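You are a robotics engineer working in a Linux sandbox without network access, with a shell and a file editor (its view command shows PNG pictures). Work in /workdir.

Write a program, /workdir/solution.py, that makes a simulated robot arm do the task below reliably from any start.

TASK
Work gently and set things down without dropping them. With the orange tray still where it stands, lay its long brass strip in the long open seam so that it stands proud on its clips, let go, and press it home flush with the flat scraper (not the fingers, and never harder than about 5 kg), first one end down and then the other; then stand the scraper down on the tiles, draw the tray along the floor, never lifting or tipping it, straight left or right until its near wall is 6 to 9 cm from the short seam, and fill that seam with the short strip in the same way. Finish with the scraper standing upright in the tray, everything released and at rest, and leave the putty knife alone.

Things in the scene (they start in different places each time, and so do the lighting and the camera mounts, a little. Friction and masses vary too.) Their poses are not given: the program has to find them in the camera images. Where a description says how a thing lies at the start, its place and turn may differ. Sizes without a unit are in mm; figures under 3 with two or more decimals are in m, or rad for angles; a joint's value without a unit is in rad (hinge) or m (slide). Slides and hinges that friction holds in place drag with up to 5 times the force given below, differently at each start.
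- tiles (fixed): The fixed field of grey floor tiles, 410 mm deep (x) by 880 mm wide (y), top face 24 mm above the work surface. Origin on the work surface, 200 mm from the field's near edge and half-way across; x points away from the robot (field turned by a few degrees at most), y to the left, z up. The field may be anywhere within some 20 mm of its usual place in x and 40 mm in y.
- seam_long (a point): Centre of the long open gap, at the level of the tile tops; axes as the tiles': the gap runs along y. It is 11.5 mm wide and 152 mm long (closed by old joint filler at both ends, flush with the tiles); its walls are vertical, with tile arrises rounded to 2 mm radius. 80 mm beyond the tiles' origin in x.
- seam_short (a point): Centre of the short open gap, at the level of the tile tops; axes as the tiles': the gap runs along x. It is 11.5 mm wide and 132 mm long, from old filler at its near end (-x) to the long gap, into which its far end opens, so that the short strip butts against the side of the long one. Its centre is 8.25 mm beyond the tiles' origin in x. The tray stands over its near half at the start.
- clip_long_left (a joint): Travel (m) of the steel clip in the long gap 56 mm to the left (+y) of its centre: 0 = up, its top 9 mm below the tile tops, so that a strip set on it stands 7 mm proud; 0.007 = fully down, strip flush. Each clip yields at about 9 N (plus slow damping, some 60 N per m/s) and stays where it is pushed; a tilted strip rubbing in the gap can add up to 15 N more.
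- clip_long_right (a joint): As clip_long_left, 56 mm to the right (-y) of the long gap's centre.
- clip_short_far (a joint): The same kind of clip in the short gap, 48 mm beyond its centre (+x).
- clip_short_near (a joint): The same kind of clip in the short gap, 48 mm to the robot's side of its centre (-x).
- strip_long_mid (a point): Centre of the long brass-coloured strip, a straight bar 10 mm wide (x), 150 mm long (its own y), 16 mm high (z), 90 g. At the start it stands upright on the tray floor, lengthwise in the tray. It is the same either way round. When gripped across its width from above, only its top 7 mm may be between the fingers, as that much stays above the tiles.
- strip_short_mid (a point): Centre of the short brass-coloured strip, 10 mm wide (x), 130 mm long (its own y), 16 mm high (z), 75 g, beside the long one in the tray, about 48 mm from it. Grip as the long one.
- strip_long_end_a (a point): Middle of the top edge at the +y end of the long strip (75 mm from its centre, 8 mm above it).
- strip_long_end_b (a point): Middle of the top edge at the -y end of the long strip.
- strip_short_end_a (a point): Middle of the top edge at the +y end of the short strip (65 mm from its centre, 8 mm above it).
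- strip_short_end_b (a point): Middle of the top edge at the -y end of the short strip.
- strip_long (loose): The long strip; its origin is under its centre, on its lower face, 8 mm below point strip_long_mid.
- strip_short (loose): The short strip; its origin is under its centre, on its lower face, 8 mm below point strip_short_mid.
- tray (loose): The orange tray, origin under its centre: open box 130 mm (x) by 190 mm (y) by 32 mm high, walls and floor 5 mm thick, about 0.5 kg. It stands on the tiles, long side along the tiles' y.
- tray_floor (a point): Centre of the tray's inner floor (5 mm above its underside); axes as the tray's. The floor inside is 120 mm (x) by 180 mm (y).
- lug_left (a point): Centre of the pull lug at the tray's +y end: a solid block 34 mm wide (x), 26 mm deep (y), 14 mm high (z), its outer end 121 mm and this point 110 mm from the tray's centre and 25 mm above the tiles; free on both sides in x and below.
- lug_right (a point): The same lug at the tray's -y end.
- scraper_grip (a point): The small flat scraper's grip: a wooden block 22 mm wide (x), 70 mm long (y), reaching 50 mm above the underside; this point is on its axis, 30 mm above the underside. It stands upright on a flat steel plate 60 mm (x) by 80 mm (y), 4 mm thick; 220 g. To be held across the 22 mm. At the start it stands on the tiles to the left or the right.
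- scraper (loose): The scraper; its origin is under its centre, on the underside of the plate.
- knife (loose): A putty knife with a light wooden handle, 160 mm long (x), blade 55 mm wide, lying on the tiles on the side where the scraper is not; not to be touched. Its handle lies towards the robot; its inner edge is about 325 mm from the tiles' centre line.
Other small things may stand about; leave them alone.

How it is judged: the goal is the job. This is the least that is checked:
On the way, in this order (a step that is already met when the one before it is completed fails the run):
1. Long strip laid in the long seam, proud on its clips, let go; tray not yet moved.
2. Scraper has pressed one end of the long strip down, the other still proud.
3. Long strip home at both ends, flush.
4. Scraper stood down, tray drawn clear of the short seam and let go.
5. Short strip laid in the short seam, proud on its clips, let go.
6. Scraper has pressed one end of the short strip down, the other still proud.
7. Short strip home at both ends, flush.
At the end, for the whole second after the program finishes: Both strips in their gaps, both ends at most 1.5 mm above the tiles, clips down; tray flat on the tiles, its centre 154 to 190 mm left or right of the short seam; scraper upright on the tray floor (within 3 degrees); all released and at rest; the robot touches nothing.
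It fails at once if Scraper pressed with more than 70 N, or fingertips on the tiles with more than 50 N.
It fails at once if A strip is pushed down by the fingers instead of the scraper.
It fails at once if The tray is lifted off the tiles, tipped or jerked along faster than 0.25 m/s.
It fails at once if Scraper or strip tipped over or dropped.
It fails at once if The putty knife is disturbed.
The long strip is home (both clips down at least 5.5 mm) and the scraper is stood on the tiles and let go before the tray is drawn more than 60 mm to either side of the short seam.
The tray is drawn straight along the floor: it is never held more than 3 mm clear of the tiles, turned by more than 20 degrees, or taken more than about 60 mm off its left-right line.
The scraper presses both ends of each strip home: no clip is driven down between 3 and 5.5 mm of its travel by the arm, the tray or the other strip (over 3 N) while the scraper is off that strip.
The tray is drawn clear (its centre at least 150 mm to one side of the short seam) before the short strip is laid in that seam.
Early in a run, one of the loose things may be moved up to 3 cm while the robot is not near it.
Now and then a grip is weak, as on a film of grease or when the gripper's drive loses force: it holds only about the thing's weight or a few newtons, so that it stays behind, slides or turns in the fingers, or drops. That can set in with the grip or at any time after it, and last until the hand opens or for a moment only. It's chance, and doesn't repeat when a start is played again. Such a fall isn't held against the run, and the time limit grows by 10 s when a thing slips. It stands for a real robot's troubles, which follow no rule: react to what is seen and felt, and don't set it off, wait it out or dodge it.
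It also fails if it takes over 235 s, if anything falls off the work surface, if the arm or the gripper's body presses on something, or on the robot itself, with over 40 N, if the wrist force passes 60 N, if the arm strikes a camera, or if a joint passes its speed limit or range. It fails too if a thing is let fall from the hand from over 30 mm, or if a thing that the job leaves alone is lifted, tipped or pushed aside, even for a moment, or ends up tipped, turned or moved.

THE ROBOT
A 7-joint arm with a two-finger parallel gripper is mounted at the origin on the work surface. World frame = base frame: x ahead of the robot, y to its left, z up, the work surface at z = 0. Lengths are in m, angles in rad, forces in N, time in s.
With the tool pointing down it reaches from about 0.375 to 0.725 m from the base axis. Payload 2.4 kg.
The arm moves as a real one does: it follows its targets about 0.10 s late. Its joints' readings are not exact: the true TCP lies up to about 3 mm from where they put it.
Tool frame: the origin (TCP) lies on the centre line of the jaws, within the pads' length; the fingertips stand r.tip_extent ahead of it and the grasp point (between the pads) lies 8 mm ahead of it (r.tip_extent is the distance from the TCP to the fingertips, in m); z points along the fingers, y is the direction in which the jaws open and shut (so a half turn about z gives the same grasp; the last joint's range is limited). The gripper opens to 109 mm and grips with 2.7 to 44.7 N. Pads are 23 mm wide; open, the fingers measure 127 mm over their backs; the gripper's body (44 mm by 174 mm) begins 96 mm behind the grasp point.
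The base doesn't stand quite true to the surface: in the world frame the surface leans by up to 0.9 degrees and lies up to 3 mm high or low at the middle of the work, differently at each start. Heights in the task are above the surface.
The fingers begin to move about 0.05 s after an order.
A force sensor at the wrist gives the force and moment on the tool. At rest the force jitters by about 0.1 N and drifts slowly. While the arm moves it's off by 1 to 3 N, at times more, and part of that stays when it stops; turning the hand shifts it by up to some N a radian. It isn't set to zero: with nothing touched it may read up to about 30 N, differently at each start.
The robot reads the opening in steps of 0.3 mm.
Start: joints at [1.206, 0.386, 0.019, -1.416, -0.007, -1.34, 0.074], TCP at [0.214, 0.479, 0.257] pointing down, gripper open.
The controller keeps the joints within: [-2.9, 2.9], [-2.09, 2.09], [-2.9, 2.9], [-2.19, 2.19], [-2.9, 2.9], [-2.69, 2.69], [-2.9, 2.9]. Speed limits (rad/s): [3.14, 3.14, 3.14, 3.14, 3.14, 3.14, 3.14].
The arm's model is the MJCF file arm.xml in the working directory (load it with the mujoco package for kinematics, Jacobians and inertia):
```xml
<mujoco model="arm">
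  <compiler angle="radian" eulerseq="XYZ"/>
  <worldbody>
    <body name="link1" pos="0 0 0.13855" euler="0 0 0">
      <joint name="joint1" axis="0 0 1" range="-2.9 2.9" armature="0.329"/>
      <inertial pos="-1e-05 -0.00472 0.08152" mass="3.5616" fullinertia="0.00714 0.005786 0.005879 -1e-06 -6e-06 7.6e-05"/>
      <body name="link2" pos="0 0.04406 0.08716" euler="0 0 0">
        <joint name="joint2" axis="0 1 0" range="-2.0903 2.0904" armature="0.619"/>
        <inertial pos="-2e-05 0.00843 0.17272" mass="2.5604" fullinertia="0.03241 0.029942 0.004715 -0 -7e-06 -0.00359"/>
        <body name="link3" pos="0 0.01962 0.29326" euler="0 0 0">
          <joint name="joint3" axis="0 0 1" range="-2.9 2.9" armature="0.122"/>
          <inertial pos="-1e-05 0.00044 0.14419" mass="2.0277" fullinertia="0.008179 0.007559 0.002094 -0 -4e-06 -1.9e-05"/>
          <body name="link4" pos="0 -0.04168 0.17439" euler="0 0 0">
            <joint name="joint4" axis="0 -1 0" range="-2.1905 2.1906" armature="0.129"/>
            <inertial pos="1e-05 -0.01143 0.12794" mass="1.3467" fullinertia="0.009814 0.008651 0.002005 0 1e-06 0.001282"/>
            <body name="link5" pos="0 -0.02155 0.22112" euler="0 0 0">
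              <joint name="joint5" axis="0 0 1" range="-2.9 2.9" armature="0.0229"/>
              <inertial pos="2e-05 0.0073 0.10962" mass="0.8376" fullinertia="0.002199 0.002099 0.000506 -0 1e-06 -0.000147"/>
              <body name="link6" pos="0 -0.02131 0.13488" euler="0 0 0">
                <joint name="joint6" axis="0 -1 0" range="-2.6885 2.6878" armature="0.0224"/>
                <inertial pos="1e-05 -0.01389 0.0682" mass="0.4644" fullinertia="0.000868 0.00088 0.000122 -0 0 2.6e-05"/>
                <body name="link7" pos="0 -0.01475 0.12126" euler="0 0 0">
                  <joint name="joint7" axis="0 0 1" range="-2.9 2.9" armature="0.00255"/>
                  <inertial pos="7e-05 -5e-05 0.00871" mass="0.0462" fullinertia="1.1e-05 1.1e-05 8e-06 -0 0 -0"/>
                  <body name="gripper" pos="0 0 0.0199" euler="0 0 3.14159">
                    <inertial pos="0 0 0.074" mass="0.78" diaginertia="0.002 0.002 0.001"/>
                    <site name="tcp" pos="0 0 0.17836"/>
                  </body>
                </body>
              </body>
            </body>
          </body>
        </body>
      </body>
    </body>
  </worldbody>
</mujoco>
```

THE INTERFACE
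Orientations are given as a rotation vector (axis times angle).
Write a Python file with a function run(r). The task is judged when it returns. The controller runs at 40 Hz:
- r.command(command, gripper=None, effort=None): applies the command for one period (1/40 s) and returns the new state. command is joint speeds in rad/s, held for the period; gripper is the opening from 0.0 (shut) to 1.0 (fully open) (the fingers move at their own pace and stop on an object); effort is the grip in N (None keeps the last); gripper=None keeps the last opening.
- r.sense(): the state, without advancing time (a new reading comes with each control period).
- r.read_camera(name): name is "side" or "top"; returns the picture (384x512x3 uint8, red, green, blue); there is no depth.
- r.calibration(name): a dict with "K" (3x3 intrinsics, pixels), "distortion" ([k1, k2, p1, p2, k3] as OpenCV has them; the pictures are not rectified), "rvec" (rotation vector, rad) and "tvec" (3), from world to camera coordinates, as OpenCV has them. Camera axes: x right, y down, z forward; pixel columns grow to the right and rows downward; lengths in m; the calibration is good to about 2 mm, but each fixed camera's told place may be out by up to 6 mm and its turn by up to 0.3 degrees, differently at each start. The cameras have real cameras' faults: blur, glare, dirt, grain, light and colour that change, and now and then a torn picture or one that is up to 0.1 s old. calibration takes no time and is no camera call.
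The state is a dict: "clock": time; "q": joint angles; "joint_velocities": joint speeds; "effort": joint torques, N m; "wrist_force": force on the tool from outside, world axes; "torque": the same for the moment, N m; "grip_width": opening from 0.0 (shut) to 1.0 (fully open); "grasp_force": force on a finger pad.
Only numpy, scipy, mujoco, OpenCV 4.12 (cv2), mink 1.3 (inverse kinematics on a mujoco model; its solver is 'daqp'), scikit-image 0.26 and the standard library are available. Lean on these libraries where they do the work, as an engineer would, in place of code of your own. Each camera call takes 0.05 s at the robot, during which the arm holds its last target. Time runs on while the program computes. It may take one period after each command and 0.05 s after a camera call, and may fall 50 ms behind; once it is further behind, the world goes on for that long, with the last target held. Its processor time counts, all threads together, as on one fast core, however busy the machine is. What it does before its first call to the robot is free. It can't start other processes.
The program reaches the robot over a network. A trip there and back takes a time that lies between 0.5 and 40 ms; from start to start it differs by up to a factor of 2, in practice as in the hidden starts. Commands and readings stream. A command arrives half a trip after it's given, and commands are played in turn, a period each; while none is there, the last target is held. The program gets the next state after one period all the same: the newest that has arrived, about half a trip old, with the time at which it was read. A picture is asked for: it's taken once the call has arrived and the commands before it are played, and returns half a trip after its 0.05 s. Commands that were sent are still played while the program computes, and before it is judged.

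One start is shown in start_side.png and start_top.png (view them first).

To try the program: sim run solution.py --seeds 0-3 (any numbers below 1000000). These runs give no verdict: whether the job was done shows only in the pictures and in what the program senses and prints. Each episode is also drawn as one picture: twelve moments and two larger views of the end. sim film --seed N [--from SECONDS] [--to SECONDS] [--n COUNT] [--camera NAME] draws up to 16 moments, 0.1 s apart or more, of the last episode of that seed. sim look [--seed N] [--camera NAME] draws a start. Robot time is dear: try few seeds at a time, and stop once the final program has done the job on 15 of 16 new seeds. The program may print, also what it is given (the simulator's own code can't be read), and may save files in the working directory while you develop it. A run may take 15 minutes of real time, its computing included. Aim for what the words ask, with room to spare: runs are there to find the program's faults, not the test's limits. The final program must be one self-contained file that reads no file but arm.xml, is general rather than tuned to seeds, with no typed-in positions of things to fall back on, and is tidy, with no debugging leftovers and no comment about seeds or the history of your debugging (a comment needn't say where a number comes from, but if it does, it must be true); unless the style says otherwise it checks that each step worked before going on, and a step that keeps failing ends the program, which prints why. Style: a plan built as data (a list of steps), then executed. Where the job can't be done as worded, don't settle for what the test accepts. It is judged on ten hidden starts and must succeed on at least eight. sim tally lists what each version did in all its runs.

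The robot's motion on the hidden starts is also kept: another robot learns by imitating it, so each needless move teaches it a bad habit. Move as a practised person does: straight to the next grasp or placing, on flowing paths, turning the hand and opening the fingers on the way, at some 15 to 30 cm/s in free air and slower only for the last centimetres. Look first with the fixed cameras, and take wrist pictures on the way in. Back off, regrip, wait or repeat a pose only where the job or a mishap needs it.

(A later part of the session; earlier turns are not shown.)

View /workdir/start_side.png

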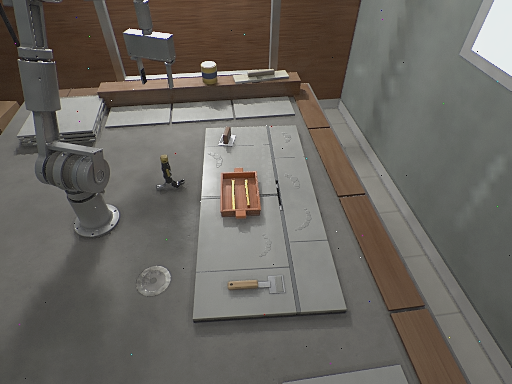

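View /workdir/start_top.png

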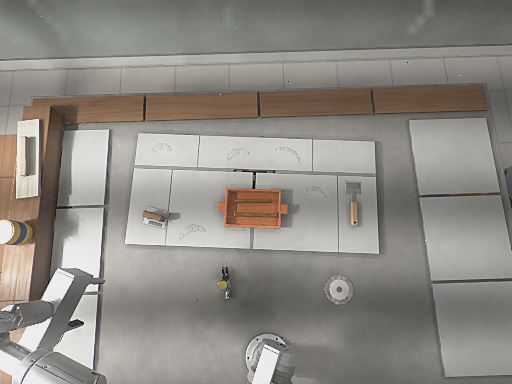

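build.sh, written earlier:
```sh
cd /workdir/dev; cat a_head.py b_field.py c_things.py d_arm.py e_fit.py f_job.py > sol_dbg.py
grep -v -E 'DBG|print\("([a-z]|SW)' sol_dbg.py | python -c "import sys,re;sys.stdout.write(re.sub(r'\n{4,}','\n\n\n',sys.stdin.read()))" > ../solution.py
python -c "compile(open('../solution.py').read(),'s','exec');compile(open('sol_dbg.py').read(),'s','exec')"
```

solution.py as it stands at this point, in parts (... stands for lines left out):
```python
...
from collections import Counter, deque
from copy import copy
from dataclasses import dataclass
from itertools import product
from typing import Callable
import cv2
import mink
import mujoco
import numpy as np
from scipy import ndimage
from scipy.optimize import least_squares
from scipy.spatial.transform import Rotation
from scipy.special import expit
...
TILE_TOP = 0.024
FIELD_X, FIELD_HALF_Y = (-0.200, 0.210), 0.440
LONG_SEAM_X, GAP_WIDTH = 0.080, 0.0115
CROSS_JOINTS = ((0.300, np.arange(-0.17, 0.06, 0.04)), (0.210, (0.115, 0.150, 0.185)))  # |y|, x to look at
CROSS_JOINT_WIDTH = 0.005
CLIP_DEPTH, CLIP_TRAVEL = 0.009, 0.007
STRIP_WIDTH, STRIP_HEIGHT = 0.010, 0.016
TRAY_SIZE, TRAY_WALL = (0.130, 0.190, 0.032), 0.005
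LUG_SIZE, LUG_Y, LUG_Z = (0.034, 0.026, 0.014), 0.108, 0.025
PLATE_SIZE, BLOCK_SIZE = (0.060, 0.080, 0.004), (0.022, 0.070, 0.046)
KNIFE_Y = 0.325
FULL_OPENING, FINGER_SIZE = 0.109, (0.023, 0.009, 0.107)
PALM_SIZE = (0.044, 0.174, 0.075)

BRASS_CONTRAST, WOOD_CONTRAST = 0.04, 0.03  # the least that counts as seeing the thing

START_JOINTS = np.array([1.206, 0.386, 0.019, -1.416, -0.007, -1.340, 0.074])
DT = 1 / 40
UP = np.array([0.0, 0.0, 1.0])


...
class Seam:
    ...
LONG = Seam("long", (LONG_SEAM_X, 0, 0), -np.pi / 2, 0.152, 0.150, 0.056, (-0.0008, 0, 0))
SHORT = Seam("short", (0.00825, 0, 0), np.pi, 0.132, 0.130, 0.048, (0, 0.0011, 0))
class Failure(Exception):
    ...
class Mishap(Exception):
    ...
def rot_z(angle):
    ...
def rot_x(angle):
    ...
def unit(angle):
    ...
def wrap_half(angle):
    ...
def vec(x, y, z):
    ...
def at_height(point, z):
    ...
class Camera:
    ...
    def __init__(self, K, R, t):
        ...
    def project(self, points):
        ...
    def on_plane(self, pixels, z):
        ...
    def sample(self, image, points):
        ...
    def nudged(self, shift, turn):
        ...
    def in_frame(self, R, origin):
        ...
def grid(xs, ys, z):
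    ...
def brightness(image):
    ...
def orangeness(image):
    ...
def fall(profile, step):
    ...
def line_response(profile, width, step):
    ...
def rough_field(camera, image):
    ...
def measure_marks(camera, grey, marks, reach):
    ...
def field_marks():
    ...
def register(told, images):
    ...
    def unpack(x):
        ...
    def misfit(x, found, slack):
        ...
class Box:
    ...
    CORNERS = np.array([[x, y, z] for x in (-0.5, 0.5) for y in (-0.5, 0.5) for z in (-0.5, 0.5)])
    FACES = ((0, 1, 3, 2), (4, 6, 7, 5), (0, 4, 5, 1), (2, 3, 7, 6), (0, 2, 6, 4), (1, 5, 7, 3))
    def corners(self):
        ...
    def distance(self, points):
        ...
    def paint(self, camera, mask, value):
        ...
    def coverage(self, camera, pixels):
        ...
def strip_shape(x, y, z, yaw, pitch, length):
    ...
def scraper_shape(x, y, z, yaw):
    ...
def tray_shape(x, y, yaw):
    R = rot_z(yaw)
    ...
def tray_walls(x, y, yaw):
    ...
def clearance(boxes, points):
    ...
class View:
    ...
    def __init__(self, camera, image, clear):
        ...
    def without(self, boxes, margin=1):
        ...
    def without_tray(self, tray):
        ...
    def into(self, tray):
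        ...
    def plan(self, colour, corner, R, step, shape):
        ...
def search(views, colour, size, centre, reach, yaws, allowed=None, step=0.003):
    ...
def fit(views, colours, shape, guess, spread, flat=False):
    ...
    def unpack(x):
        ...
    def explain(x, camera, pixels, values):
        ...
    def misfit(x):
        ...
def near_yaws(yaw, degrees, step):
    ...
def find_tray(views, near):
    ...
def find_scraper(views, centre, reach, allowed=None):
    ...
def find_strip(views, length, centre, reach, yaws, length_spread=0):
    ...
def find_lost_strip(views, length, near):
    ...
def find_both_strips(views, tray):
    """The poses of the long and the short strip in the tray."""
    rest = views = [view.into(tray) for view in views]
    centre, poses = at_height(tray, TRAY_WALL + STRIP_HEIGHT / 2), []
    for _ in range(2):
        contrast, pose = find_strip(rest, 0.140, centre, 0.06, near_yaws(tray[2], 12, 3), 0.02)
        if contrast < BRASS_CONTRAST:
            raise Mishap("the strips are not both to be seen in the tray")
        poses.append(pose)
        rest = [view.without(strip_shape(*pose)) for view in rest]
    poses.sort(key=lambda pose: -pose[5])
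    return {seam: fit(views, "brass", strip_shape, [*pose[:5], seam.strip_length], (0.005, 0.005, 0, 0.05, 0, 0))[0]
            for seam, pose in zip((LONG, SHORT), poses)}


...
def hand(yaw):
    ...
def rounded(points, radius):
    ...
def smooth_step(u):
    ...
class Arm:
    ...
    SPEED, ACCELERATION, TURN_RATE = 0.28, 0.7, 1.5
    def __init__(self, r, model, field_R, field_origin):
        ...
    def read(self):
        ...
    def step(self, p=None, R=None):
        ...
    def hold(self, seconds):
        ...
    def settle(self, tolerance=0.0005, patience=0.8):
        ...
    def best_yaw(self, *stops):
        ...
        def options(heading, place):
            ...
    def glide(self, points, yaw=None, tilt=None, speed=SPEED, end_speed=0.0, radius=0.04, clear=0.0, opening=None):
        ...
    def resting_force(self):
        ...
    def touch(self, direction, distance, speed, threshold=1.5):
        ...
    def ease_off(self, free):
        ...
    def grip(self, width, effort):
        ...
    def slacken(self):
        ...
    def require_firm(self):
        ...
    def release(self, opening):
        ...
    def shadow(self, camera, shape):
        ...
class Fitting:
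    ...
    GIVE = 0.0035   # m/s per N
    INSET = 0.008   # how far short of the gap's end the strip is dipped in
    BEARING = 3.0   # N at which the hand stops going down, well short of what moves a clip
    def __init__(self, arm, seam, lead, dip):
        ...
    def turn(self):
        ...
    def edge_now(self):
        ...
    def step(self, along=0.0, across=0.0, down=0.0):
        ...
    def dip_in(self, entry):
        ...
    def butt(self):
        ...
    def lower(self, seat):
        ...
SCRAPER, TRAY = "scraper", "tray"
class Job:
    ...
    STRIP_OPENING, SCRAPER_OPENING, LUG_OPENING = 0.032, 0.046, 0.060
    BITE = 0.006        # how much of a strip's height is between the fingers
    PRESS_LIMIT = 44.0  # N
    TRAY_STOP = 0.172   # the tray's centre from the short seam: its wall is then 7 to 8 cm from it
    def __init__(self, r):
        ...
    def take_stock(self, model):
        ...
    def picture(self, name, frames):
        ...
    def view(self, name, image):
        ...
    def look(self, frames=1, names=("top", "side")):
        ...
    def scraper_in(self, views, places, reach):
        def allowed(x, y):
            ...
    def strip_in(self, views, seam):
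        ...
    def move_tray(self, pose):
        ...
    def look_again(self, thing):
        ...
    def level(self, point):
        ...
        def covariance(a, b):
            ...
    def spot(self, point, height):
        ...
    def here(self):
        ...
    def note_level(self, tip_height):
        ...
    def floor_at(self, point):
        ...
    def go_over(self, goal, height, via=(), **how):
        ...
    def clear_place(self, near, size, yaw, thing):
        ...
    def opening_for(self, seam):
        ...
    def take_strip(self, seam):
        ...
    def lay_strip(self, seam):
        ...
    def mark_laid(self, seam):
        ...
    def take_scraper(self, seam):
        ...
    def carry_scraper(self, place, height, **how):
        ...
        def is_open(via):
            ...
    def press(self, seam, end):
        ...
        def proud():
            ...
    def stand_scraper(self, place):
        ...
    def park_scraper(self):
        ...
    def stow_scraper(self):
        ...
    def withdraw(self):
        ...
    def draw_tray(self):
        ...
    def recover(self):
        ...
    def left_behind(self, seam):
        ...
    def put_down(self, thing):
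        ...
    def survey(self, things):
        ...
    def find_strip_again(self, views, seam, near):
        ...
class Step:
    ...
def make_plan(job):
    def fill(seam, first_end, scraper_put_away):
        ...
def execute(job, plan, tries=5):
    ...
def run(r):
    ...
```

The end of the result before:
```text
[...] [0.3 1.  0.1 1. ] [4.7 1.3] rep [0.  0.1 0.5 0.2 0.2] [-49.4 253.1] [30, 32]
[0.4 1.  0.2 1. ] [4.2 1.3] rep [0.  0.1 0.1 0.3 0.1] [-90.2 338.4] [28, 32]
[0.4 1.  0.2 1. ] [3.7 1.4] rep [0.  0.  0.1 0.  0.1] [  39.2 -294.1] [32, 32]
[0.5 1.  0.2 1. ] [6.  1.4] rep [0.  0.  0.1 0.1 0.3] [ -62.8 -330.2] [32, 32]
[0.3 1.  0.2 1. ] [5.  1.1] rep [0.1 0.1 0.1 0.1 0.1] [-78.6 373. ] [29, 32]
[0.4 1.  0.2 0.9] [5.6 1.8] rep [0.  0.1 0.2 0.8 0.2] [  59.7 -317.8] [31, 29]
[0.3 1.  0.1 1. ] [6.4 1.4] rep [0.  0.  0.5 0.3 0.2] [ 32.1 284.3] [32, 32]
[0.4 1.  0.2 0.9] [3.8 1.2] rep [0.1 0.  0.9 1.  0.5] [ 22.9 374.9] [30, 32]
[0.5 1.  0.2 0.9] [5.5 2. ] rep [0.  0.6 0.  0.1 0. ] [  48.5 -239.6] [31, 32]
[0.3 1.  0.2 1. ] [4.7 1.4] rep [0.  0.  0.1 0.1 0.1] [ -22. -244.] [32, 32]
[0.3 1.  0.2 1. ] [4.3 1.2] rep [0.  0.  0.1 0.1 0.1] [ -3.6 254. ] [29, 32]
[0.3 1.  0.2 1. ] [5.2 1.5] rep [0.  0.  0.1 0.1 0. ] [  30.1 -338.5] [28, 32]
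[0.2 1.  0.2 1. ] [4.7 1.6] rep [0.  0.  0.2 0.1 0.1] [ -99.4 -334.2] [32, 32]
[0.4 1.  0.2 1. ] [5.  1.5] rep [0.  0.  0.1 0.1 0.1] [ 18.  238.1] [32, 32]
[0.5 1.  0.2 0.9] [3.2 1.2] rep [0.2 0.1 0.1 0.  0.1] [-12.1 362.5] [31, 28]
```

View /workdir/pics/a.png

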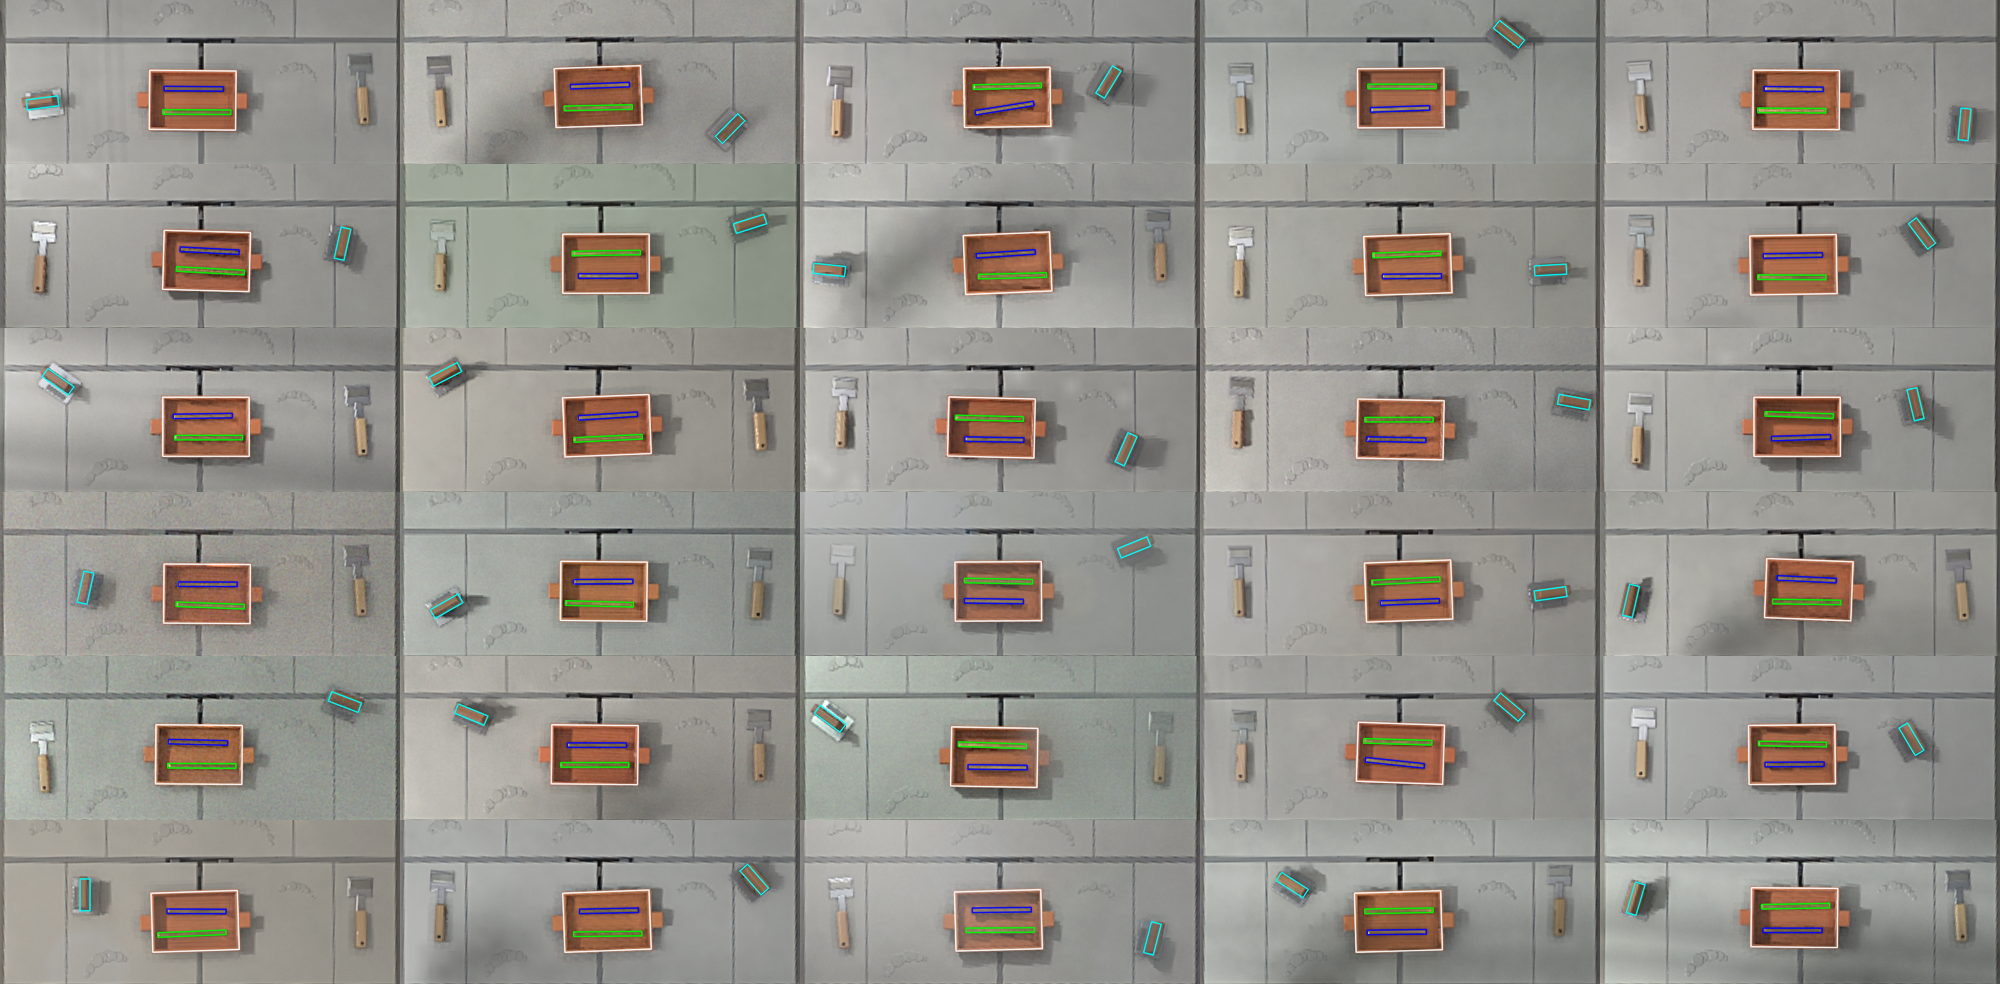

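```bash
cd /workdir/dev; sed -i 's/BRASS_CONTRAST, WOOD_CONTRAST = 0.04, 0.03/BRASS_CONTRAST, WOOD_CONTRAST = 0.035, 0.015/' a_head.py; sed -i 's/near_yaws(tray\[2\], 12, 3)/near_yaws(tray[2], 21, 3)/' c_things.py; sh build.sh; cd ..; sed -n '1,70p' solution.py; sed -n '/    def mark_laid/,$p' solution.py; sim run solution.py --seeds 200-207 | grep -v -E ': ok$|printed'
```

```text
"""Lay two brass strips in the tile seams and press them home with the scraper.

The job is the list of steps in make_plan(); run() carries it out. Both cameras are registered to
the tile field, and all positions are in the field's frame (z = 0 on the tile tops). The cameras
bring the hand to within a few millimetres; heights and the ends of the gaps are found by touch.
"""
from collections import Counter, deque
from copy import copy
from dataclasses import dataclass
from itertools import product
from typing import Callable

import cv2
import mink
import mujoco
import numpy as np
from scipy import ndimage
from scipy.optimize import least_squares
from scipy.spatial.transform import Rotation
from scipy.special import expit

# Shapes of the things (m).
TILE_TOP = 0.024
FIELD_X, FIELD_HALF_Y = (-0.200, 0.210), 0.440
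LONG_SEAM_X, GAP_WIDTH = 0.080, 0.0115
CROSS_JOINTS = ((0.300, np.arange(-0.17, 0.06, 0.04)), (0.210, (0.115, 0.150, 0.185)))  # |y|, x to look at
CROSS_JOINT_WIDTH = 0.005
CLIP_DEPTH, CLIP_TRAVEL = 0.009, 0.007
STRIP_WIDTH, STRIP_HEIGHT = 0.010, 0.016
TRAY_SIZE, TRAY_WALL = (0.130, 0.190, 0.032), 0.005
LUG_SIZE, LUG_Y, LUG_Z = (0.034, 0.026, 0.014), 0.108, 0.025
PLATE_SIZE, BLOCK_SIZE = (0.060, 0.080, 0.004), (0.022, 0.070, 0.046)
KNIFE_Y = 0.325
FULL_OPENING, FINGER_SIZE = 0.109, (0.023, 0.009, 0.107)
PALM_SIZE = (0.044, 0.174, 0.075)

BRASS_CONTRAST, WOOD_CONTRAST = 0.035, 0.015  # the least that counts as seeing the thing

START_JOINTS = np.array([1.206, 0.386, 0.019, -1.416, -0.007, -1.340, 0.074])
DT = 1 / 40
UP = np.array([0.0, 0.0, 1.0])


@dataclass(frozen=True)
class Seam:
    name: str
    centre: tuple      # of the open gap
    heading: float     # from the centre to the end at which the strip is butted against the filler
    gap_length: float
    strip_length: float
    clip: float        # distance of the clips from the centre
    glint: tuple       # how far off the side camera sees the strip above it, as found by touch


LONG = Seam("long", (LONG_SEAM_X, 0, 0), -np.pi / 2, 0.152, 0.150, 0.056, (-0.0008, 0, 0))
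SHORT = Seam("short", (0.00825, 0, 0), np.pi, 0.132, 0.130, 0.048, (0, 0.0011, 0))


class Failure(Exception):
    """The job cannot go on."""


class Mishap(Exception):
    """A step did not work, but may be tried again."""


# ---------------------------------------------------------------- geometry

def rot_z(angle):
    return Rotation.from_rotvec([0, 0, angle]).as_matrix()
    def mark_laid(self, seam):
        self.laid.add(seam)
        self.strips[seam] = np.r_[seam.centre[:2], -STRIP_HEIGHT / 2 + CLIP_TRAVEL, seam.heading + np.pi / 2, 0,
                                  seam.strip_length]

    # -- the scraper

    def take_scraper(self, seam):
        """Grip it with the fingertips down on its plate, so that they bear on the plate in pressing."""
        arm, self.handling = self.arm, SCRAPER
        if not self.at_hand and SCRAPER not in self.located:
            self.look_again(SCRAPER)
        self.located.discard(SCRAPER)
        pose = self.scraper
        plate = self.floor_at(pose) + PLATE_SIZE[2]
        margin = 0.03 if SCRAPER in self.askew else 0.002 + 2.5 * self.level(pose)[1]
        if not self.at_hand:
            self.go_over(self.spot(pose, plate + margin), 0.09, opening=self.SCRAPER_OPENING, end_speed=0.018,
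                         yaw=arm.best_yaw((pose[3], pose), (seam.heading, seam.centre)), clear=0.04, radius=0.035)
        self.at_hand, arm.opening = False, BLOCK_SIZE[0] + 0.010
        free = arm.touch(-UP, self.here()[2] - plate + 0.003 + 3 * self.level(pose)[1], 0.018)
        flat = free is not None and self.note_level(plate)
        if not (flat or SCRAPER in self.askew and self.here()[2] < plate + 0.03):
            raise Mishap("the fingers did not come down on the scraper's plate")
        if free is not None:
            arm.ease_off(free)
        arm.grip(BLOCK_SIZE[0], 40)
        self.askew.discard(SCRAPER)
        if not flat:
            arm.glide([arm.p + 0.035 * UP], speed=0.08)
            raise Mishap("it was leaning on something and has to be stood flat first")

    def carry_scraper(self, place, height, **how):
        """Carry it low, round the tray where there is a way, and bring its plate to this height."""
        start, tray = at_height(self.here(), 0), tray_shape(*self.tray)
        corners = [at_height(self.tray, 0) + rot_z(self.tray[2]) @ vec(a * 0.125, b * 0.165, 0)
                   for a in (1, -1) for b in (1, -1)]

        def is_open(via):
            stops = [start, *via, at_height(place, 0)]
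            way = np.vstack([np.linspace(a, b, 25) for a, b in zip(stops, stops[1:])])
            room = clearance(tray, way)
            return room.min() > max(min(0.058, room[0] - 0.002, room[-1] - 0.002), 0.04)

        corners.sort(key=lambda c: np.linalg.norm(c - start) + np.linalg.norm(c[:2] - place[:2]))
        ways = [via for via in [[]] + [[corner] for corner in corners] if is_open(via)]
        self.go_over(self.spot(place, height + PLATE_SIZE[2]), PLATE_SIZE[2] + (0.02 if ways else 0.046),
                     ways[0] if ways else (), end_speed=0.015, radius=0.05 if ways else 0.018, clear=0.01, **how)
        self.arm.require_firm()

    def press(self, seam, end):
        """Press one end of a strip down until its clip bottoms."""
        arm, across = self.arm, unit(seam.heading + np.pi / 2)
        place = seam.centre + end * (seam.clip + 0.013) * unit(seam.heading)
        place = max((place + across * d for d in (0, 0.005, -0.005, 0.01, -0.01, 0.015, -0.015)),
                    key=lambda p: min(clearance(tray_shape(*self.tray), p), PLATE_SIZE[1] / 2 + 0.008))
        self.carry_scraper(place, CLIP_TRAVEL + 0.004, yaw=arm.best_yaw((seam.heading, place)))

        def proud():
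            return self.here()[2] - PLATE_SIZE[2]

        free = arm.touch(-UP, proud() + 0.002, 0.015)
        touched = proud()
        if free is None or touched > CLIP_TRAVEL + 0.0025:
            self.doubted = None if arm.weak else seam
            raise Mishap(f"the scraper does not meet the {seam.name} strip at the height it should")
        # While the other end is up, the plate's inner edge rides on the sloping strip.
        home = 0.0009 if (seam, -end) in self.pressed else 0.002
        heights, push = deque([np.inf] * 6, maxlen=6), 0.0
        while push < self.PRESS_LIMIT and proud() > -0.004:
            arm.step(arm.p - UP * (0.015 if push < 32 else 0.006) * DT)
            heights.append(proud())
            push = arm.force[2] - free[2]
            if heights[-1] < home and heights[0] - heights[-1] < 0.0004 and push > 18:
                break
        arm.ease_off(free)
        if not -0.003 < heights[-1] < home:
            self.doubted = None if arm.weak else seam
            raise Mishap(f"the {seam.name} strip's end did not go home")
        self.pressed.add((seam, end))
        if arm.weak:
            print("The grip went weak in pressing; taking a fresh one.")
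            arm.release(BLOCK_SIZE[0] + 0.006)
            arm.grip(BLOCK_SIZE[0], 40)
        return f"from {touched * 1000:.1f} to {heights[-1] * 1000:.1f} mm proud, with {push:.0f} N"

    def stand_scraper(self, place):
        arm, floor = self.arm, self.floor_at(place)
        self.carry_scraper(place, floor + 0.004)
        free = arm.touch(-UP, 0.011, 0.015)
        if free is None or not self.note_level(floor + PLATE_SIZE[2]):
            raise Mishap("the scraper did not come down flat")
        arm.ease_off(free)
        self.scraper = np.r_[self.here()[:2], floor, arm.yaw]
        self.located.add(SCRAPER)
        arm.release(BLOCK_SIZE[0] + 0.006)  # no wider while the fingertips can drag the plate

    def park_scraper(self):
        """Stand it beyond the long strip's end, on the side away from which the tray will be drawn."""
        self.stand_scraper(self.clear_place(vec(LONG_SEAM_X, -self.side * 0.135, 0), PLATE_SIZE, self.arm.yaw, SCRAPER))
        self.parked = True

    def stow_scraper(self):
        self.stand_scraper(at_height(self.tray, 0))
        self.stowed = True

    def withdraw(self):
        """Lift the hand clear of the scraper."""
        self.arm.glide([self.spot(self.here(), 0.09)], opening=self.SCRAPER_OPENING, clear=0.01)
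        self.arm.hold(0.2)

    # -- the tray

    def draw_tray(self):
        """Pull it by the lug that is away from the knife, following the floor with no force up or down."""
        arm, self.handling = self.arm, TRAY
        if not self.at_hand:
            self.look_again(SHORT)
            self.located.add(SHORT)
            lug = at_height(self.tray, 0) + self.side * (LUG_Y + 0.009) * unit(self.tray[2] + np.pi / 2)
            self.go_over(self.spot(lug, 0.014), 0.085, yaw=arm.best_yaw((self.tray[2], lug)),
                         opening=self.LUG_OPENING, clear=0.04, radius=0.035)
            arm.settle(0.001, 0.3)
        self.at_hand = False
        free = arm.resting_force()
        arm.grip(LUG_SIZE[0], 30)
        start, way = arm.p, vec(0, self.side * self.TRAY_STOP - self.tray[1], 0)
        way[2] = self.level(start + way)[0] - self.level(start)[0]
        duration = max(1.5 * np.linalg.norm(way) / 0.14, 0.6)
        clock, pace, give, pulled = 0.0, 1.0, 0.0, self.tray.copy()
        try:
            while clock < duration + 0.1 and pace > 0:
                clock, pace = clock + pace * DT, pace - 0.2 * arm.weak
                give += 0.002 * DT * (arm.force - free)[2]
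                arm.step(start + way * smooth_step(clock / duration) + give * UP)
                if np.linalg.norm(arm.force - free) > 25:
                    raise Mishap("the tray is caught on something")
        finally:
            pulled[:2] += (arm.p - start)[:2]
            self.move_tray(pulled)
        slipped = arm.weak
        arm.release(self.LUG_OPENING)
        seen = find_tray(self.look(), self.tray)
        if slipped or np.linalg.norm(seen[:2] - self.tray[:2]) > 0.004:
            seen = find_tray(self.look(3), self.tray)
            self.at_hand = np.linalg.norm(seen[:2] - self.tray[:2]) < 0.006
            self.move_tray(seen)
        if abs(self.tray[1] - self.side * self.TRAY_STOP) > 0.008:
            raise Mishap("the tray has not come far enough")
        self.at_hand, self.drawn = False, True
        return f"its near wall is {(abs(seen[1]) - TRAY_SIZE[1] / 2) * 100:.1f} cm from the short seam"

    # -- after a mishap

    def recover(self):
        """Get the hand empty, and find out where the thing it was handling is now."""
        arm, thing = self.arm, self.handling
        if arm.held_width and thing != TRAY:
            self.put_down(thing)
        elif thing in self.strips and arm.width < 0.006 and self.left_behind(thing):
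            arm.release(self.opening_for(thing))
            self.at_hand = True
        elif not self.at_hand:
            arm.release(max(arm.width + 0.004, self.LUG_OPENING if thing == TRAY else 0.024))
        if self.doubted or not self.at_hand:
            self.survey({thing, self.doubted} - {None})
            self.doubted = None

    def left_behind(self, seam):
        """Whether the strip can only have slipped back to where it was taken from."""
        rise = self.here() - self.strips[seam][:3]
        return seam not in self.askew and np.linalg.norm(rise[:2]) < 0.008 and 0.008 < rise[2] < 0.04

    def put_down(self, thing):
        """Set what is held down on the nearest clear floor, and let go."""
        arm, here, is_scraper = self.arm, self.here(), thing == SCRAPER
        size = PLATE_SIZE if is_scraper else (0.03, thing.strip_length)
        under = PLATE_SIZE[2] if is_scraper else STRIP_HEIGHT - self.bite
        places = [self.clear_place(here, size, arm.yaw, thing)]
        if is_scraper and SHORT in self.laid:
            places.append(at_height(self.tray, 0))
        elif not is_scraper and abs(wrap_half(arm.yaw - self.strips[thing][3])) < 0.06 and thing not in self.askew:
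            places.append(at_height(self.strips[thing], 0))
        place = min(places, key=lambda p: np.linalg.norm(p[:2] - here[:2]))
        floor = self.floor_at(place)
        if np.linalg.norm(place[:2] - here[:2]) > 0.008:
            goal = self.spot(place, max(here[2], under + 0.018))
            arm.glide([at_height(arm.p, max(arm.p[2], goal[2])), goal], speed=0.1, radius=0.008)
        else:
            arm.glide([arm.p], speed=0.05)
        free = arm.touch(-UP, self.here()[2] - floor - under + 0.001, 0.02, 1.0)
        if free is not None:
            arm.ease_off(free)
        here = self.here()
        too_high = here[2] - floor - under
        if too_high > 0.002:  # it has slid down in the fingers, or one end has landed first
            arm.slacken()
            arm.touch(-UP, too_high - 0.002, 0.02, 12)
        if is_scraper:
            self.scraper, self.at_hand = np.r_[here[:2], floor, arm.yaw], too_high < 0.008
            self.stowed = self.at_hand and floor > 0 and len(self.pressed) == 4
            arm.release(BLOCK_SIZE[0] + 0.008)
        else:
            self.strips[thing] = np.r_[here[:2], floor + STRIP_HEIGHT / 2, arm.yaw, 0, thing.strip_length]
            self.askew.discard(thing)
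            self.at_hand = True
            arm.release(self.opening_for(thing))

    def survey(self, things):
        """Take the hand out of the cameras' way and find these things afresh."""
        arm, self.at_hand = self.arm, False
        near = self.lost_at = self.here() if self.lost_at is None else self.lost_at
        aside = vec(np.clip(near[0], -0.05, 0.05), near[1] + (0.22 if near[1] < 0.1 else -0.24), 0)
        self.go_over(self.spot(aside, 0.11), 0.11, clear=0.03, radius=0.05, opening=arm.width + 0.012)
        arm.hold(0.1)
        views = self.look(3)
        self.move_tray(find_tray(views, self.tray))
        if SCRAPER in things:
            self.scraper = self.scraper_in(views, [near], 0.14)
            self.located.add(SCRAPER)
            beside = tray_shape(*self.tray) + [strip_shape(*pose)[0] for pose in self.strips.values()]
            if clearance(beside, self.scraper) < 0.055:
                self.askew.add(SCRAPER)
        for seam in things & set(self.strips):
            self.find_strip_again(views, seam, seam.centre if seam in self.laid else near)
        self.lost_at = None

    def find_strip_again(self, views, seam, near):
        """The cameras tell where the strip is; the height of its top, felt with shut fingers, how it lies."""
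        arm, other = self.arm, strip_shape(*self.strips[SHORT if seam is LONG else LONG])
        views = [view.without(other) for view in views]
        contrast, pose = find_lost_strip(views, seam.strip_length, near)
        if contrast < BRASS_CONTRAST:
            raise Mishap(f"the {seam.name} strip is not to be seen")
        self.go_over(self.spot(pose, pose[2] + 0.02), 0.08, yaw=arm.best_yaw((pose[3], pose)), opening=0.0,
                     end_speed=0.01, clear=0.02)
        free = arm.touch(-UP, pose[2] + 0.02, 0.01, 1.2)
        top, floor = self.here()[2], self.floor_at(pose)
        if free is None:
            raise Mishap(f"the {seam.name} strip is not where it was seen")
        arm.ease_off(free)
        arm.glide([arm.p + 0.005 * UP])
        pose[2] = top - STRIP_HEIGHT / 2
        pose = fit(views, "brass", strip_shape, pose, (0.004, 0.004, 0, 0.03, 0.05, 0))[0]
        offset = rot_z(-seam.heading) @ (pose[:3] - seam.centre)
        over_gap = abs(offset[1]) < 0.004 and abs(np.cos(pose[3] - seam.heading)) < 0.05
        if over_gap and abs(offset[0]) < 0.008 and top < CLIP_TRAVEL + 0.002:
            self.mark_laid(seam)
            return
        if not over_gap and abs(top - floor - STRIP_WIDTH) < 0.002:
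            raise Failure(f"the {seam.name} strip has fallen on its side, and this hand cannot stand it up")
        self.laid.discard(seam)
        self.pressed -= {(seam, 1), (seam, -1)}
        self.askew.add(seam)
        if abs(top - floor - STRIP_HEIGHT) < 0.001 + 2.5 * self.level(pose)[1]:
            self.askew.discard(seam)
            pose[2], pose[4] = floor + STRIP_HEIGHT / 2, 0
        self.strips[seam], self.at_hand = pose, True
        arm.release(self.opening_for(seam))


# ---------------------------------------------------------------- the plan

@dataclass
class Step:
    name: str
    skill: Callable
    args: tuple = ()
    needless: Callable = lambda: False  # tells when there is nothing left for the step to do


def make_plan(job):
    def fill(seam, first_end, scraper_put_away):
        name = f"the {seam.name} strip"
        return [
            Step(f"take {name}", job.take_strip, (seam,), lambda: seam in job.laid),
            Step(f"lay {name}", job.lay_strip, (seam,), lambda: seam in job.laid),
            Step(f"take the scraper for {name}", job.take_scraper, (seam,), scraper_put_away),
            Step(f"press one end of {name}", job.press, (seam, first_end), lambda: (seam, first_end) in job.pressed),
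            Step(f"press the other end of {name}", job.press, (seam, -first_end),
                 lambda: (seam, -first_end) in job.pressed),
        ]

    return [
        *fill(LONG, -job.side, lambda: job.parked),
        Step("stand the scraper on the tiles", job.park_scraper, (), lambda: job.parked),
        Step("draw the tray aside", job.draw_tray, (), lambda: job.drawn),
        *fill(SHORT, -1, lambda: job.stowed),
        Step("stand the scraper in the tray", job.stow_scraper, (), lambda: job.stowed),
        Step("withdraw", job.withdraw),
    ]


def execute(job, plan, tries=5):
    """Work through the plan. After a mishap, recover and go through it again for what is left."""
    mishaps, steps = Counter(), plan
    while True:
        try:
            for step in steps:
                if not step.needless():
                    result = step.skill(*step.args)
                    print(f"{job.arm.state['clock']:5.1f} s  {step.name}: {result or 'ok'}")
            return
        except Mishap as mishap:
            print(f"{job.arm.state['clock']:5.1f} s  could not {step.name}: {mishap}")
            mishaps[step.name] += 1
            if mishaps[step.name] >= tries:
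                raise Failure(f"could not {step.name} in {tries} tries: {mishap}") from mishap
            if step in plan:
                steps = [Step(f"recover from trying to {step.name}", job.recover), *plan]


def run(r):
    try:
        job = Job(r)
        execute(job, make_plan(job))
        print("The job is done.")
    except (Failure, Mishap) as why:
        print(f"Stopped: {why}.")
seed 200: ran (53.97 s, 0.33 s of it while the program computed)
  peaks (forces smoothed over 0.04 s; joint_speed as a share of its limit): {'wrist_N': 23.55, 'joint_speed': 0.62}
     11.8 s  lay the long strip: on its clips, borne with 2.3 N
     17.0 s  could not press one end of the long strip: the scraper does not meet the long strip at the height it should
     22.4 s  press one end of the long strip: from 6.9 to 0.8 mm proud, with 25 N
     24.9 s  press the other end of the long strip: from 7.0 to -0.1 mm proud, with 19 N
     32.0 s  draw the tray aside: its near wall is 7.8 cm from the short seam
     40.8 s  lay the short strip: on its clips, borne with 4.9 N
     46.7 s  press one end of the short strip: from 7.1 to 1.1 mm proud, with 23 N
     49.1 s  press the other end of the short strip: from 6.9 to 0.1 mm proud, with 24 N
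    The job is done.
seed 201: ran (50.58 s, 0.3 s of it while the program computed)
  peaks (forces smoothed over 0.04 s; joint_speed as a share of its limit): {'wrist_N': 25.24, 'joint_speed': 0.63}
     11.5 s  lay the long strip: on its clips, borne with 2.3 N
     19.0 s  press one end of the long strip: from 7.1 to 0.5 mm proud, with 25 N
     21.6 s  press the other end of the long strip: from 7.0 to 0.1 mm proud, with 21 N
     28.5 s  draw the tray aside: its near wall is 7.6 cm from the short seam
     37.5 s  lay the short strip: on its clips, borne with 3.6 N
     43.3 s  press one end of the short strip: from 7.0 to 1.1 mm proud, with 23 N
     45.8 s  press the other end of the short strip: from 6.9 to 0.0 mm proud, with 26 N
    The job is done.
seed 202: ran (49.33 s, 0.3 s of it while the program computed)
  peaks (forces smoothed over 0.04 s; joint_speed as a share of its limit): {'wrist_N': 29.42, 'joint_speed': 0.44}
     11.6 s  lay the long strip: on its clips, borne with 2.4 N
     18.2 s  press one end of the long strip: from 7.0 to 0.7 mm proud, with 26 N
     20.8 s  press the other end of the long strip: from 7.0 to -0.0 mm proud, with 21 N
     27.8 s  draw the tray aside: its near wall is 7.6 cm from the short seam
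     36.4 s  lay the short strip: on its clips, borne with 2.5 N
     42.1 s  press one end of the short strip: from 7.1 to 1.1 mm proud, with 26 N
     44.5 s  press the other end of the short strip: from 7.0 to 0.0 mm proud, with 29 N
    The job is done.
seed 203: ran (49.25 s, 0.31 s of it while the program computed)
  peaks (forces smoothed over 0.04 s; joint_speed as a share of its limit): {'wrist_N': 26.82, 'joint_speed': 0.58}
     11.2 s  lay the long strip: on its clips, borne with 2.0 N
     17.7 s  press one end of the long strip: from 7.0 to 0.6 mm proud, with 28 N
     20.4 s  press the other end of the long strip: from 6.9 to -0.2 mm proud, with 20 N
     27.5 s  draw the tray aside: its near wall is 7.4 cm from the short seam
     36.2 s  lay the short strip: on its clips, borne with 2.7 N
     42.0 s  press one end of the short strip: from 7.1 to 1.0 mm proud, with 24 N
     44.5 s  press the other end of the short strip: from 7.2 to 0.3 mm proud, with 23 N
    The job is done.
seed 204: ran (50.0 s, 0.32 s of it while the program computed)
  peaks (forces smoothed over 0.04 s; joint_speed as a share of its limit): {'wrist_N': 26.46, 'joint_speed': 0.54}
     11.2 s  lay the long strip: on its clips, borne with 2.4 N
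     18.8 s  press one end of the long strip: from 7.2 to 0.9 mm proud, with 25 N
     21.3 s  press the other end of the long strip: from 7.0 to 0.1 mm proud, with 21 N
     28.4 s  draw the tray aside: its near wall is 7.7 cm from the short seam
     37.0 s  lay the short strip: on its clips, borne with 3.0 N
     42.8 s  press one end of the short strip: from 7.0 to 1.1 mm proud, with 23 N
     45.2 s  press the other end of the short strip: from 6.9 to -0.0 mm proud, with 26 N
    The job is done.
seed 205: ran (53.96 s, 0.34 s of it while the program computed)
  peaks (forces smoothed over 0.04 s; joint_speed as a share of its limit): {'wrist_N': 24.68, 'joint_speed': 0.53}
      6.4 s  could not lay the long strip: the grip went weak
     13.6 s  lay the long strip: on its clips, borne with 2.5 N
     20.9 s  press one end of the long strip: from 7.1 to 0.6 mm proud, with 24 N
     23.4 s  press the other end of the long strip: from 7.0 to 0.0 mm proud, with 21 N
     30.4 s  draw the tray aside: its near wall is 7.9 cm from the short seam
     38.8 s  lay the short strip: on its clips, borne with 3.4 N
     41.7 s  could not press one end of the short strip: the grip went weak
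     46.7 s  press one end of the short strip: from 7.1 to 1.1 mm proud, with 25 N
     49.2 s  press the other end of the short strip: from 7.0 to 0.3 mm proud, with 25 N
    The job is done.
seed 206: ran (48.93 s, 0.37 s of it while the program computed)
  peaks (forces smoothed over 0.04 s; joint_speed as a share of its limit): {'wrist_N': 24.92, 'joint_speed': 0.44}
     11.6 s  lay the long strip: on its clips, borne with 2.1 N
     18.0 s  press one end of the long strip: from 7.0 to 0.6 mm proud, with 27 N
     20.5 s  press the other end of the long strip: from 6.9 to -0.1 mm proud, with 21 N
     27.4 s  draw the tray aside: its near wall is 7.8 cm from the short seam
     35.9 s  lay the short strip: on its clips, borne with 2.7 N
     41.7 s  press one end of the short strip: from 7.0 to 1.1 mm proud, with 23 N
     44.1 s  press the other end of the short strip: from 6.9 to -0.1 mm proud, with 26 N
    The job is done.
seed 207: ran (50.75 s, 0.4 s of it while the program computed)
  peaks (forces smoothed over 0.04 s; joint_speed as a share of its limit): {'wrist_N': 24.79, 'joint_speed': 0.63}
     11.8 s  lay the long strip: on its clips, borne with 2.4 N
     19.1 s  press one end of the long strip: from 7.1 to 0.7 mm proud, with 23 N
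     21.7 s  press the other end of the long strip: from 7.0 to -0.0 mm proud, with 20 N
     29.1 s  draw the tray aside: its near wall is 7.5 cm from the short seam
     37.7 s  lay the short strip: on its clips, borne with 3.7 N
     43.5 s  press one end of the short strip: from 7.1 to 1.1 mm proud, with 23 N
     45.9 s  press the other end of the short strip: from 7.0 to 0.1 mm proud, with 26 N
    The job is done.
seed 200 drawn, picture: /workdir/pics/film_82_200.png
seed 201 drawn, picture: /workdir/pics/film_82_201.png
seed 202 drawn, picture: /workdir/pics/film_82_202.png
seed 203 drawn, picture: /workdir/pics/film_82_203.png
seed 204 drawn, picture: /workdir/pics/film_82_204.png
seed 205 drawn, picture: /workdir/pics/film_82_205.png
seed 206 drawn, picture: /workdir/pics/film_82_206.png
seed 207 drawn, picture: /workdir/pics/film_82_207.png
8 run
```

View /workdir/pics/film_82_200.png

```bash
cd /workdir; sim run solution.py --seeds 208-215 | grep -v -E ': ok$|printed'
```

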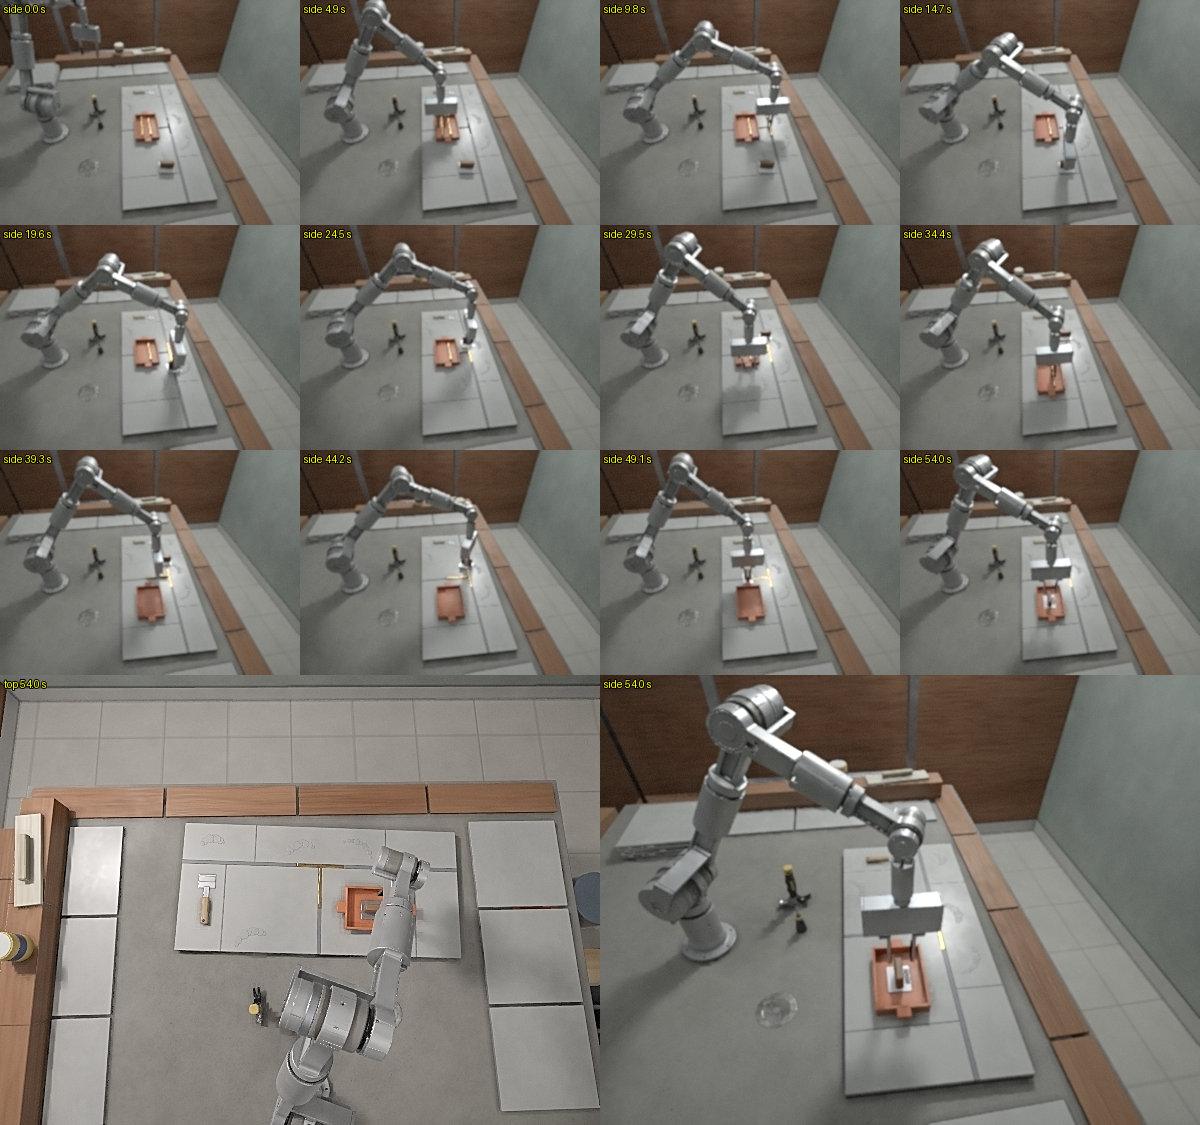

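```text
seed 208: ran (55.41 s, 0.38 s of it while the program computed)
  peaks (forces smoothed over 0.04 s; joint_speed as a share of its limit): {'wrist_N': 21.8, 'joint_speed': 0.61}
      6.8 s  could not lay the long strip: the grip went weak
     17.1 s  lay the long strip: on its clips, borne with 2.2 N
     24.0 s  press one end of the long strip: from 7.0 to 0.8 mm proud, with 24 N
     26.6 s  press the other end of the long strip: from 7.0 to 0.1 mm proud, with 19 N
     33.4 s  draw the tray aside: its near wall is 7.7 cm from the short seam
     42.3 s  lay the short strip: on its clips, borne with 3.7 N
     48.2 s  press one end of the short strip: from 7.1 to 1.2 mm proud, with 23 N
     50.6 s  press the other end of the short strip: from 6.9 to 0.2 mm proud, with 23 N
    The job is done.
seed 209: ran (54.8 s, 0.33 s of it while the program computed)
  peaks (forces smoothed over 0.04 s; joint_speed as a share of its limit): {'wrist_N': 28.84, 'joint_speed': 0.65}
     11.4 s  lay the long strip: on its clips, borne with 2.1 N
     18.2 s  press one end of the long strip: from 7.1 to 0.9 mm proud, with 27 N
     20.8 s  press the other end of the long strip: from 7.0 to -0.1 mm proud, with 23 N
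     26.1 s  could not draw the tray aside: the tray has not come far enough
     33.5 s  draw the tray aside: its near wall is 7.6 cm from the short seam
     41.8 s  lay the short strip: on its clips, borne with 1.9 N
     47.5 s  press one end of the short strip: from 7.0 to 1.1 mm proud, with 26 N
     50.0 s  press the other end of the short strip: from 6.8 to -0.1 mm proud, with 29 N
    The job is done.
seed 210: ran (49.84 s, 0.37 s of it while the program computed)
  peaks (forces smoothed over 0.04 s; joint_speed as a share of its limit): {'wrist_N': 24.92, 'joint_speed': 0.63}
     11.8 s  lay the long strip: on its clips, borne with 2.3 N
     18.4 s  press one end of the long strip: from 7.0 to 0.8 mm proud, with 27 N
     20.9 s  press the other end of the long strip: from 7.0 to -0.0 mm proud, with 22 N
     28.0 s  draw the tray aside: its near wall is 7.6 cm from the short seam
     36.5 s  lay the short strip: on its clips, borne with 3.3 N
    The grip feels weak; taking a fresh one.
     42.6 s  press one end of the short strip: from 7.0 to 1.1 mm proud, with 27 N
     45.0 s  press the other end of the short strip: from 6.8 to -0.0 mm proud, with 28 N
    The job is done.
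seed 211: ran (49.49 s, 0.35 s of it while the program computed)
  peaks (forces smoothed over 0.04 s; joint_speed as a share of its limit): {'wrist_N': 27.76, 'joint_speed': 0.62}
     11.4 s  lay the long strip: on its clips, borne with 2.7 N
     17.9 s  press one end of the long strip: from 7.1 to 0.8 mm proud, with 26 N
     20.5 s  press the other end of the long strip: from 7.0 to 0.0 mm proud, with 21 N
     27.6 s  draw the tray aside: its near wall is 8.1 cm from the short seam
     36.5 s  lay the short strip: on its clips, borne with 3.3 N
     42.2 s  press one end of the short strip: from 7.0 to 1.1 mm proud, with 25 N
     44.7 s  press the other end of the short strip: from 6.8 to -0.1 mm proud, with 28 N
    The job is done.
seed 212: ran (51.98 s, 0.33 s of it while the program computed)
  peaks (forces smoothed over 0.04 s; joint_speed as a share of its limit): {'wrist_N': 27.19, 'joint_speed': 0.44}
     11.7 s  lay the long strip: on its clips, borne with 2.4 N
     19.1 s  press one end of the long strip: from 7.0 to 0.4 mm proud, with 27 N
     21.6 s  press the other end of the long strip: from 6.9 to -0.1 mm proud, with 21 N
     28.5 s  draw the tray aside: its near wall is 7.7 cm from the short seam
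     31.2 s  could not lay the short strip: the grip went weak
     39.0 s  lay the short strip: on its clips, borne with 3.8 N
     44.7 s  press one end of the short strip: from 7.1 to 1.1 mm proud, with 25 N
     47.1 s  press the other end of the short strip: from 6.9 to 0.0 mm proud, with 28 N
    The job is done.
seed 213: ran (62.75 s, 0.42 s of it while the program computed)
  peaks (forces smoothed over 0.04 s; joint_speed as a share of its limit): {'wrist_N': 29.43, 'joint_speed': 0.63}
     12.9 s  lay the long strip: on its clips, borne with 2.6 N
     19.4 s  press one end of the long strip: from 7.1 to 0.7 mm proud, with 28 N
     21.9 s  press the other end of the long strip: from 7.0 to -0.1 mm proud, with 20 N
     29.1 s  draw the tray aside: its near wall is 7.9 cm from the short seam
     37.5 s  could not lay the short strip: the grip went weak in the gap, so the strip must be looked at
     47.2 s  could not press one end of the short strip: the grip went weak
     47.4 s  could not take the scraper for the short strip: the fingers did not come down on the scraper's plate
     55.5 s  press one end of the short strip: from 7.0 to 1.0 mm proud, with 26 N
     57.9 s  press the other end of the short strip: from 6.9 to -0.1 mm proud, with 29 N
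    The job is done.
seed 214: ran (53.43 s, 0.53 s of it while the program computed)
  peaks (forces smoothed over 0.04 s; joint_speed as a share of its limit): {'wrist_N': 27.97, 'joint_speed': 0.39}
     11.3 s  lay the long strip: on its clips, borne with 2.6 N
     18.0 s  press one end of the long strip: from 7.1 to 0.8 mm proud, with 28 N
     20.6 s  press the other end of the long strip: from 7.0 to -0.0 mm proud, with 22 N
     27.4 s  draw the tray aside: its near wall is 7.8 cm from the short seam
     36.1 s  could not lay the short strip: the grip went weak in the gap, so the strip must be looked at
     45.7 s  could not take the short strip: the fingers shut to 1 mm, not 10
    Stopped: the short strip has fallen on its side, and this hand cannot stand it up.
seed 215: ran (51.91 s, 0.33 s of it while the program computed)
  peaks (forces smoothed over 0.04 s; joint_speed as a share of its limit): {'wrist_N': 22.4, 'joint_speed': 0.62}
      6.2 s  could not lay the long strip: the grip went weak
     13.6 s  lay the long strip: on its clips, borne with 1.9 N
     20.6 s  press one end of the long strip: from 7.1 to 0.5 mm proud, with 24 N
     23.2 s  press the other end of the long strip: from 7.0 to -0.0 mm proud, with 19 N
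     30.3 s  draw the tray aside: its near wall is 7.6 cm from the short seam
     38.8 s  lay the short strip: on its clips, borne with 3.6 N
     44.7 s  press one end of the short strip: from 7.0 to 1.1 mm proud, with 24 N
     47.1 s  press the other end of the short strip: from 6.9 to 0.1 mm proud, with 25 N
    The job is done.
seed 208 drawn, picture: /workdir/pics/film_90_208.png
seed 209 drawn, picture: /workdir/pics/film_90_209.png
seed 210 drawn, picture: /workdir/pics/film_90_210.png
seed 211 drawn, picture: /workdir/pics/film_90_211.png
seed 212 drawn, picture: /workdir/pics/film_90_212.png
seed 213 drawn, picture: /workdir/pics/film_90_213.png
seed 214 drawn, picture: /workdir/pics/film_90_214.png
seed 215 drawn, picture: /workdir/pics/film_90_215.png
8 run
```

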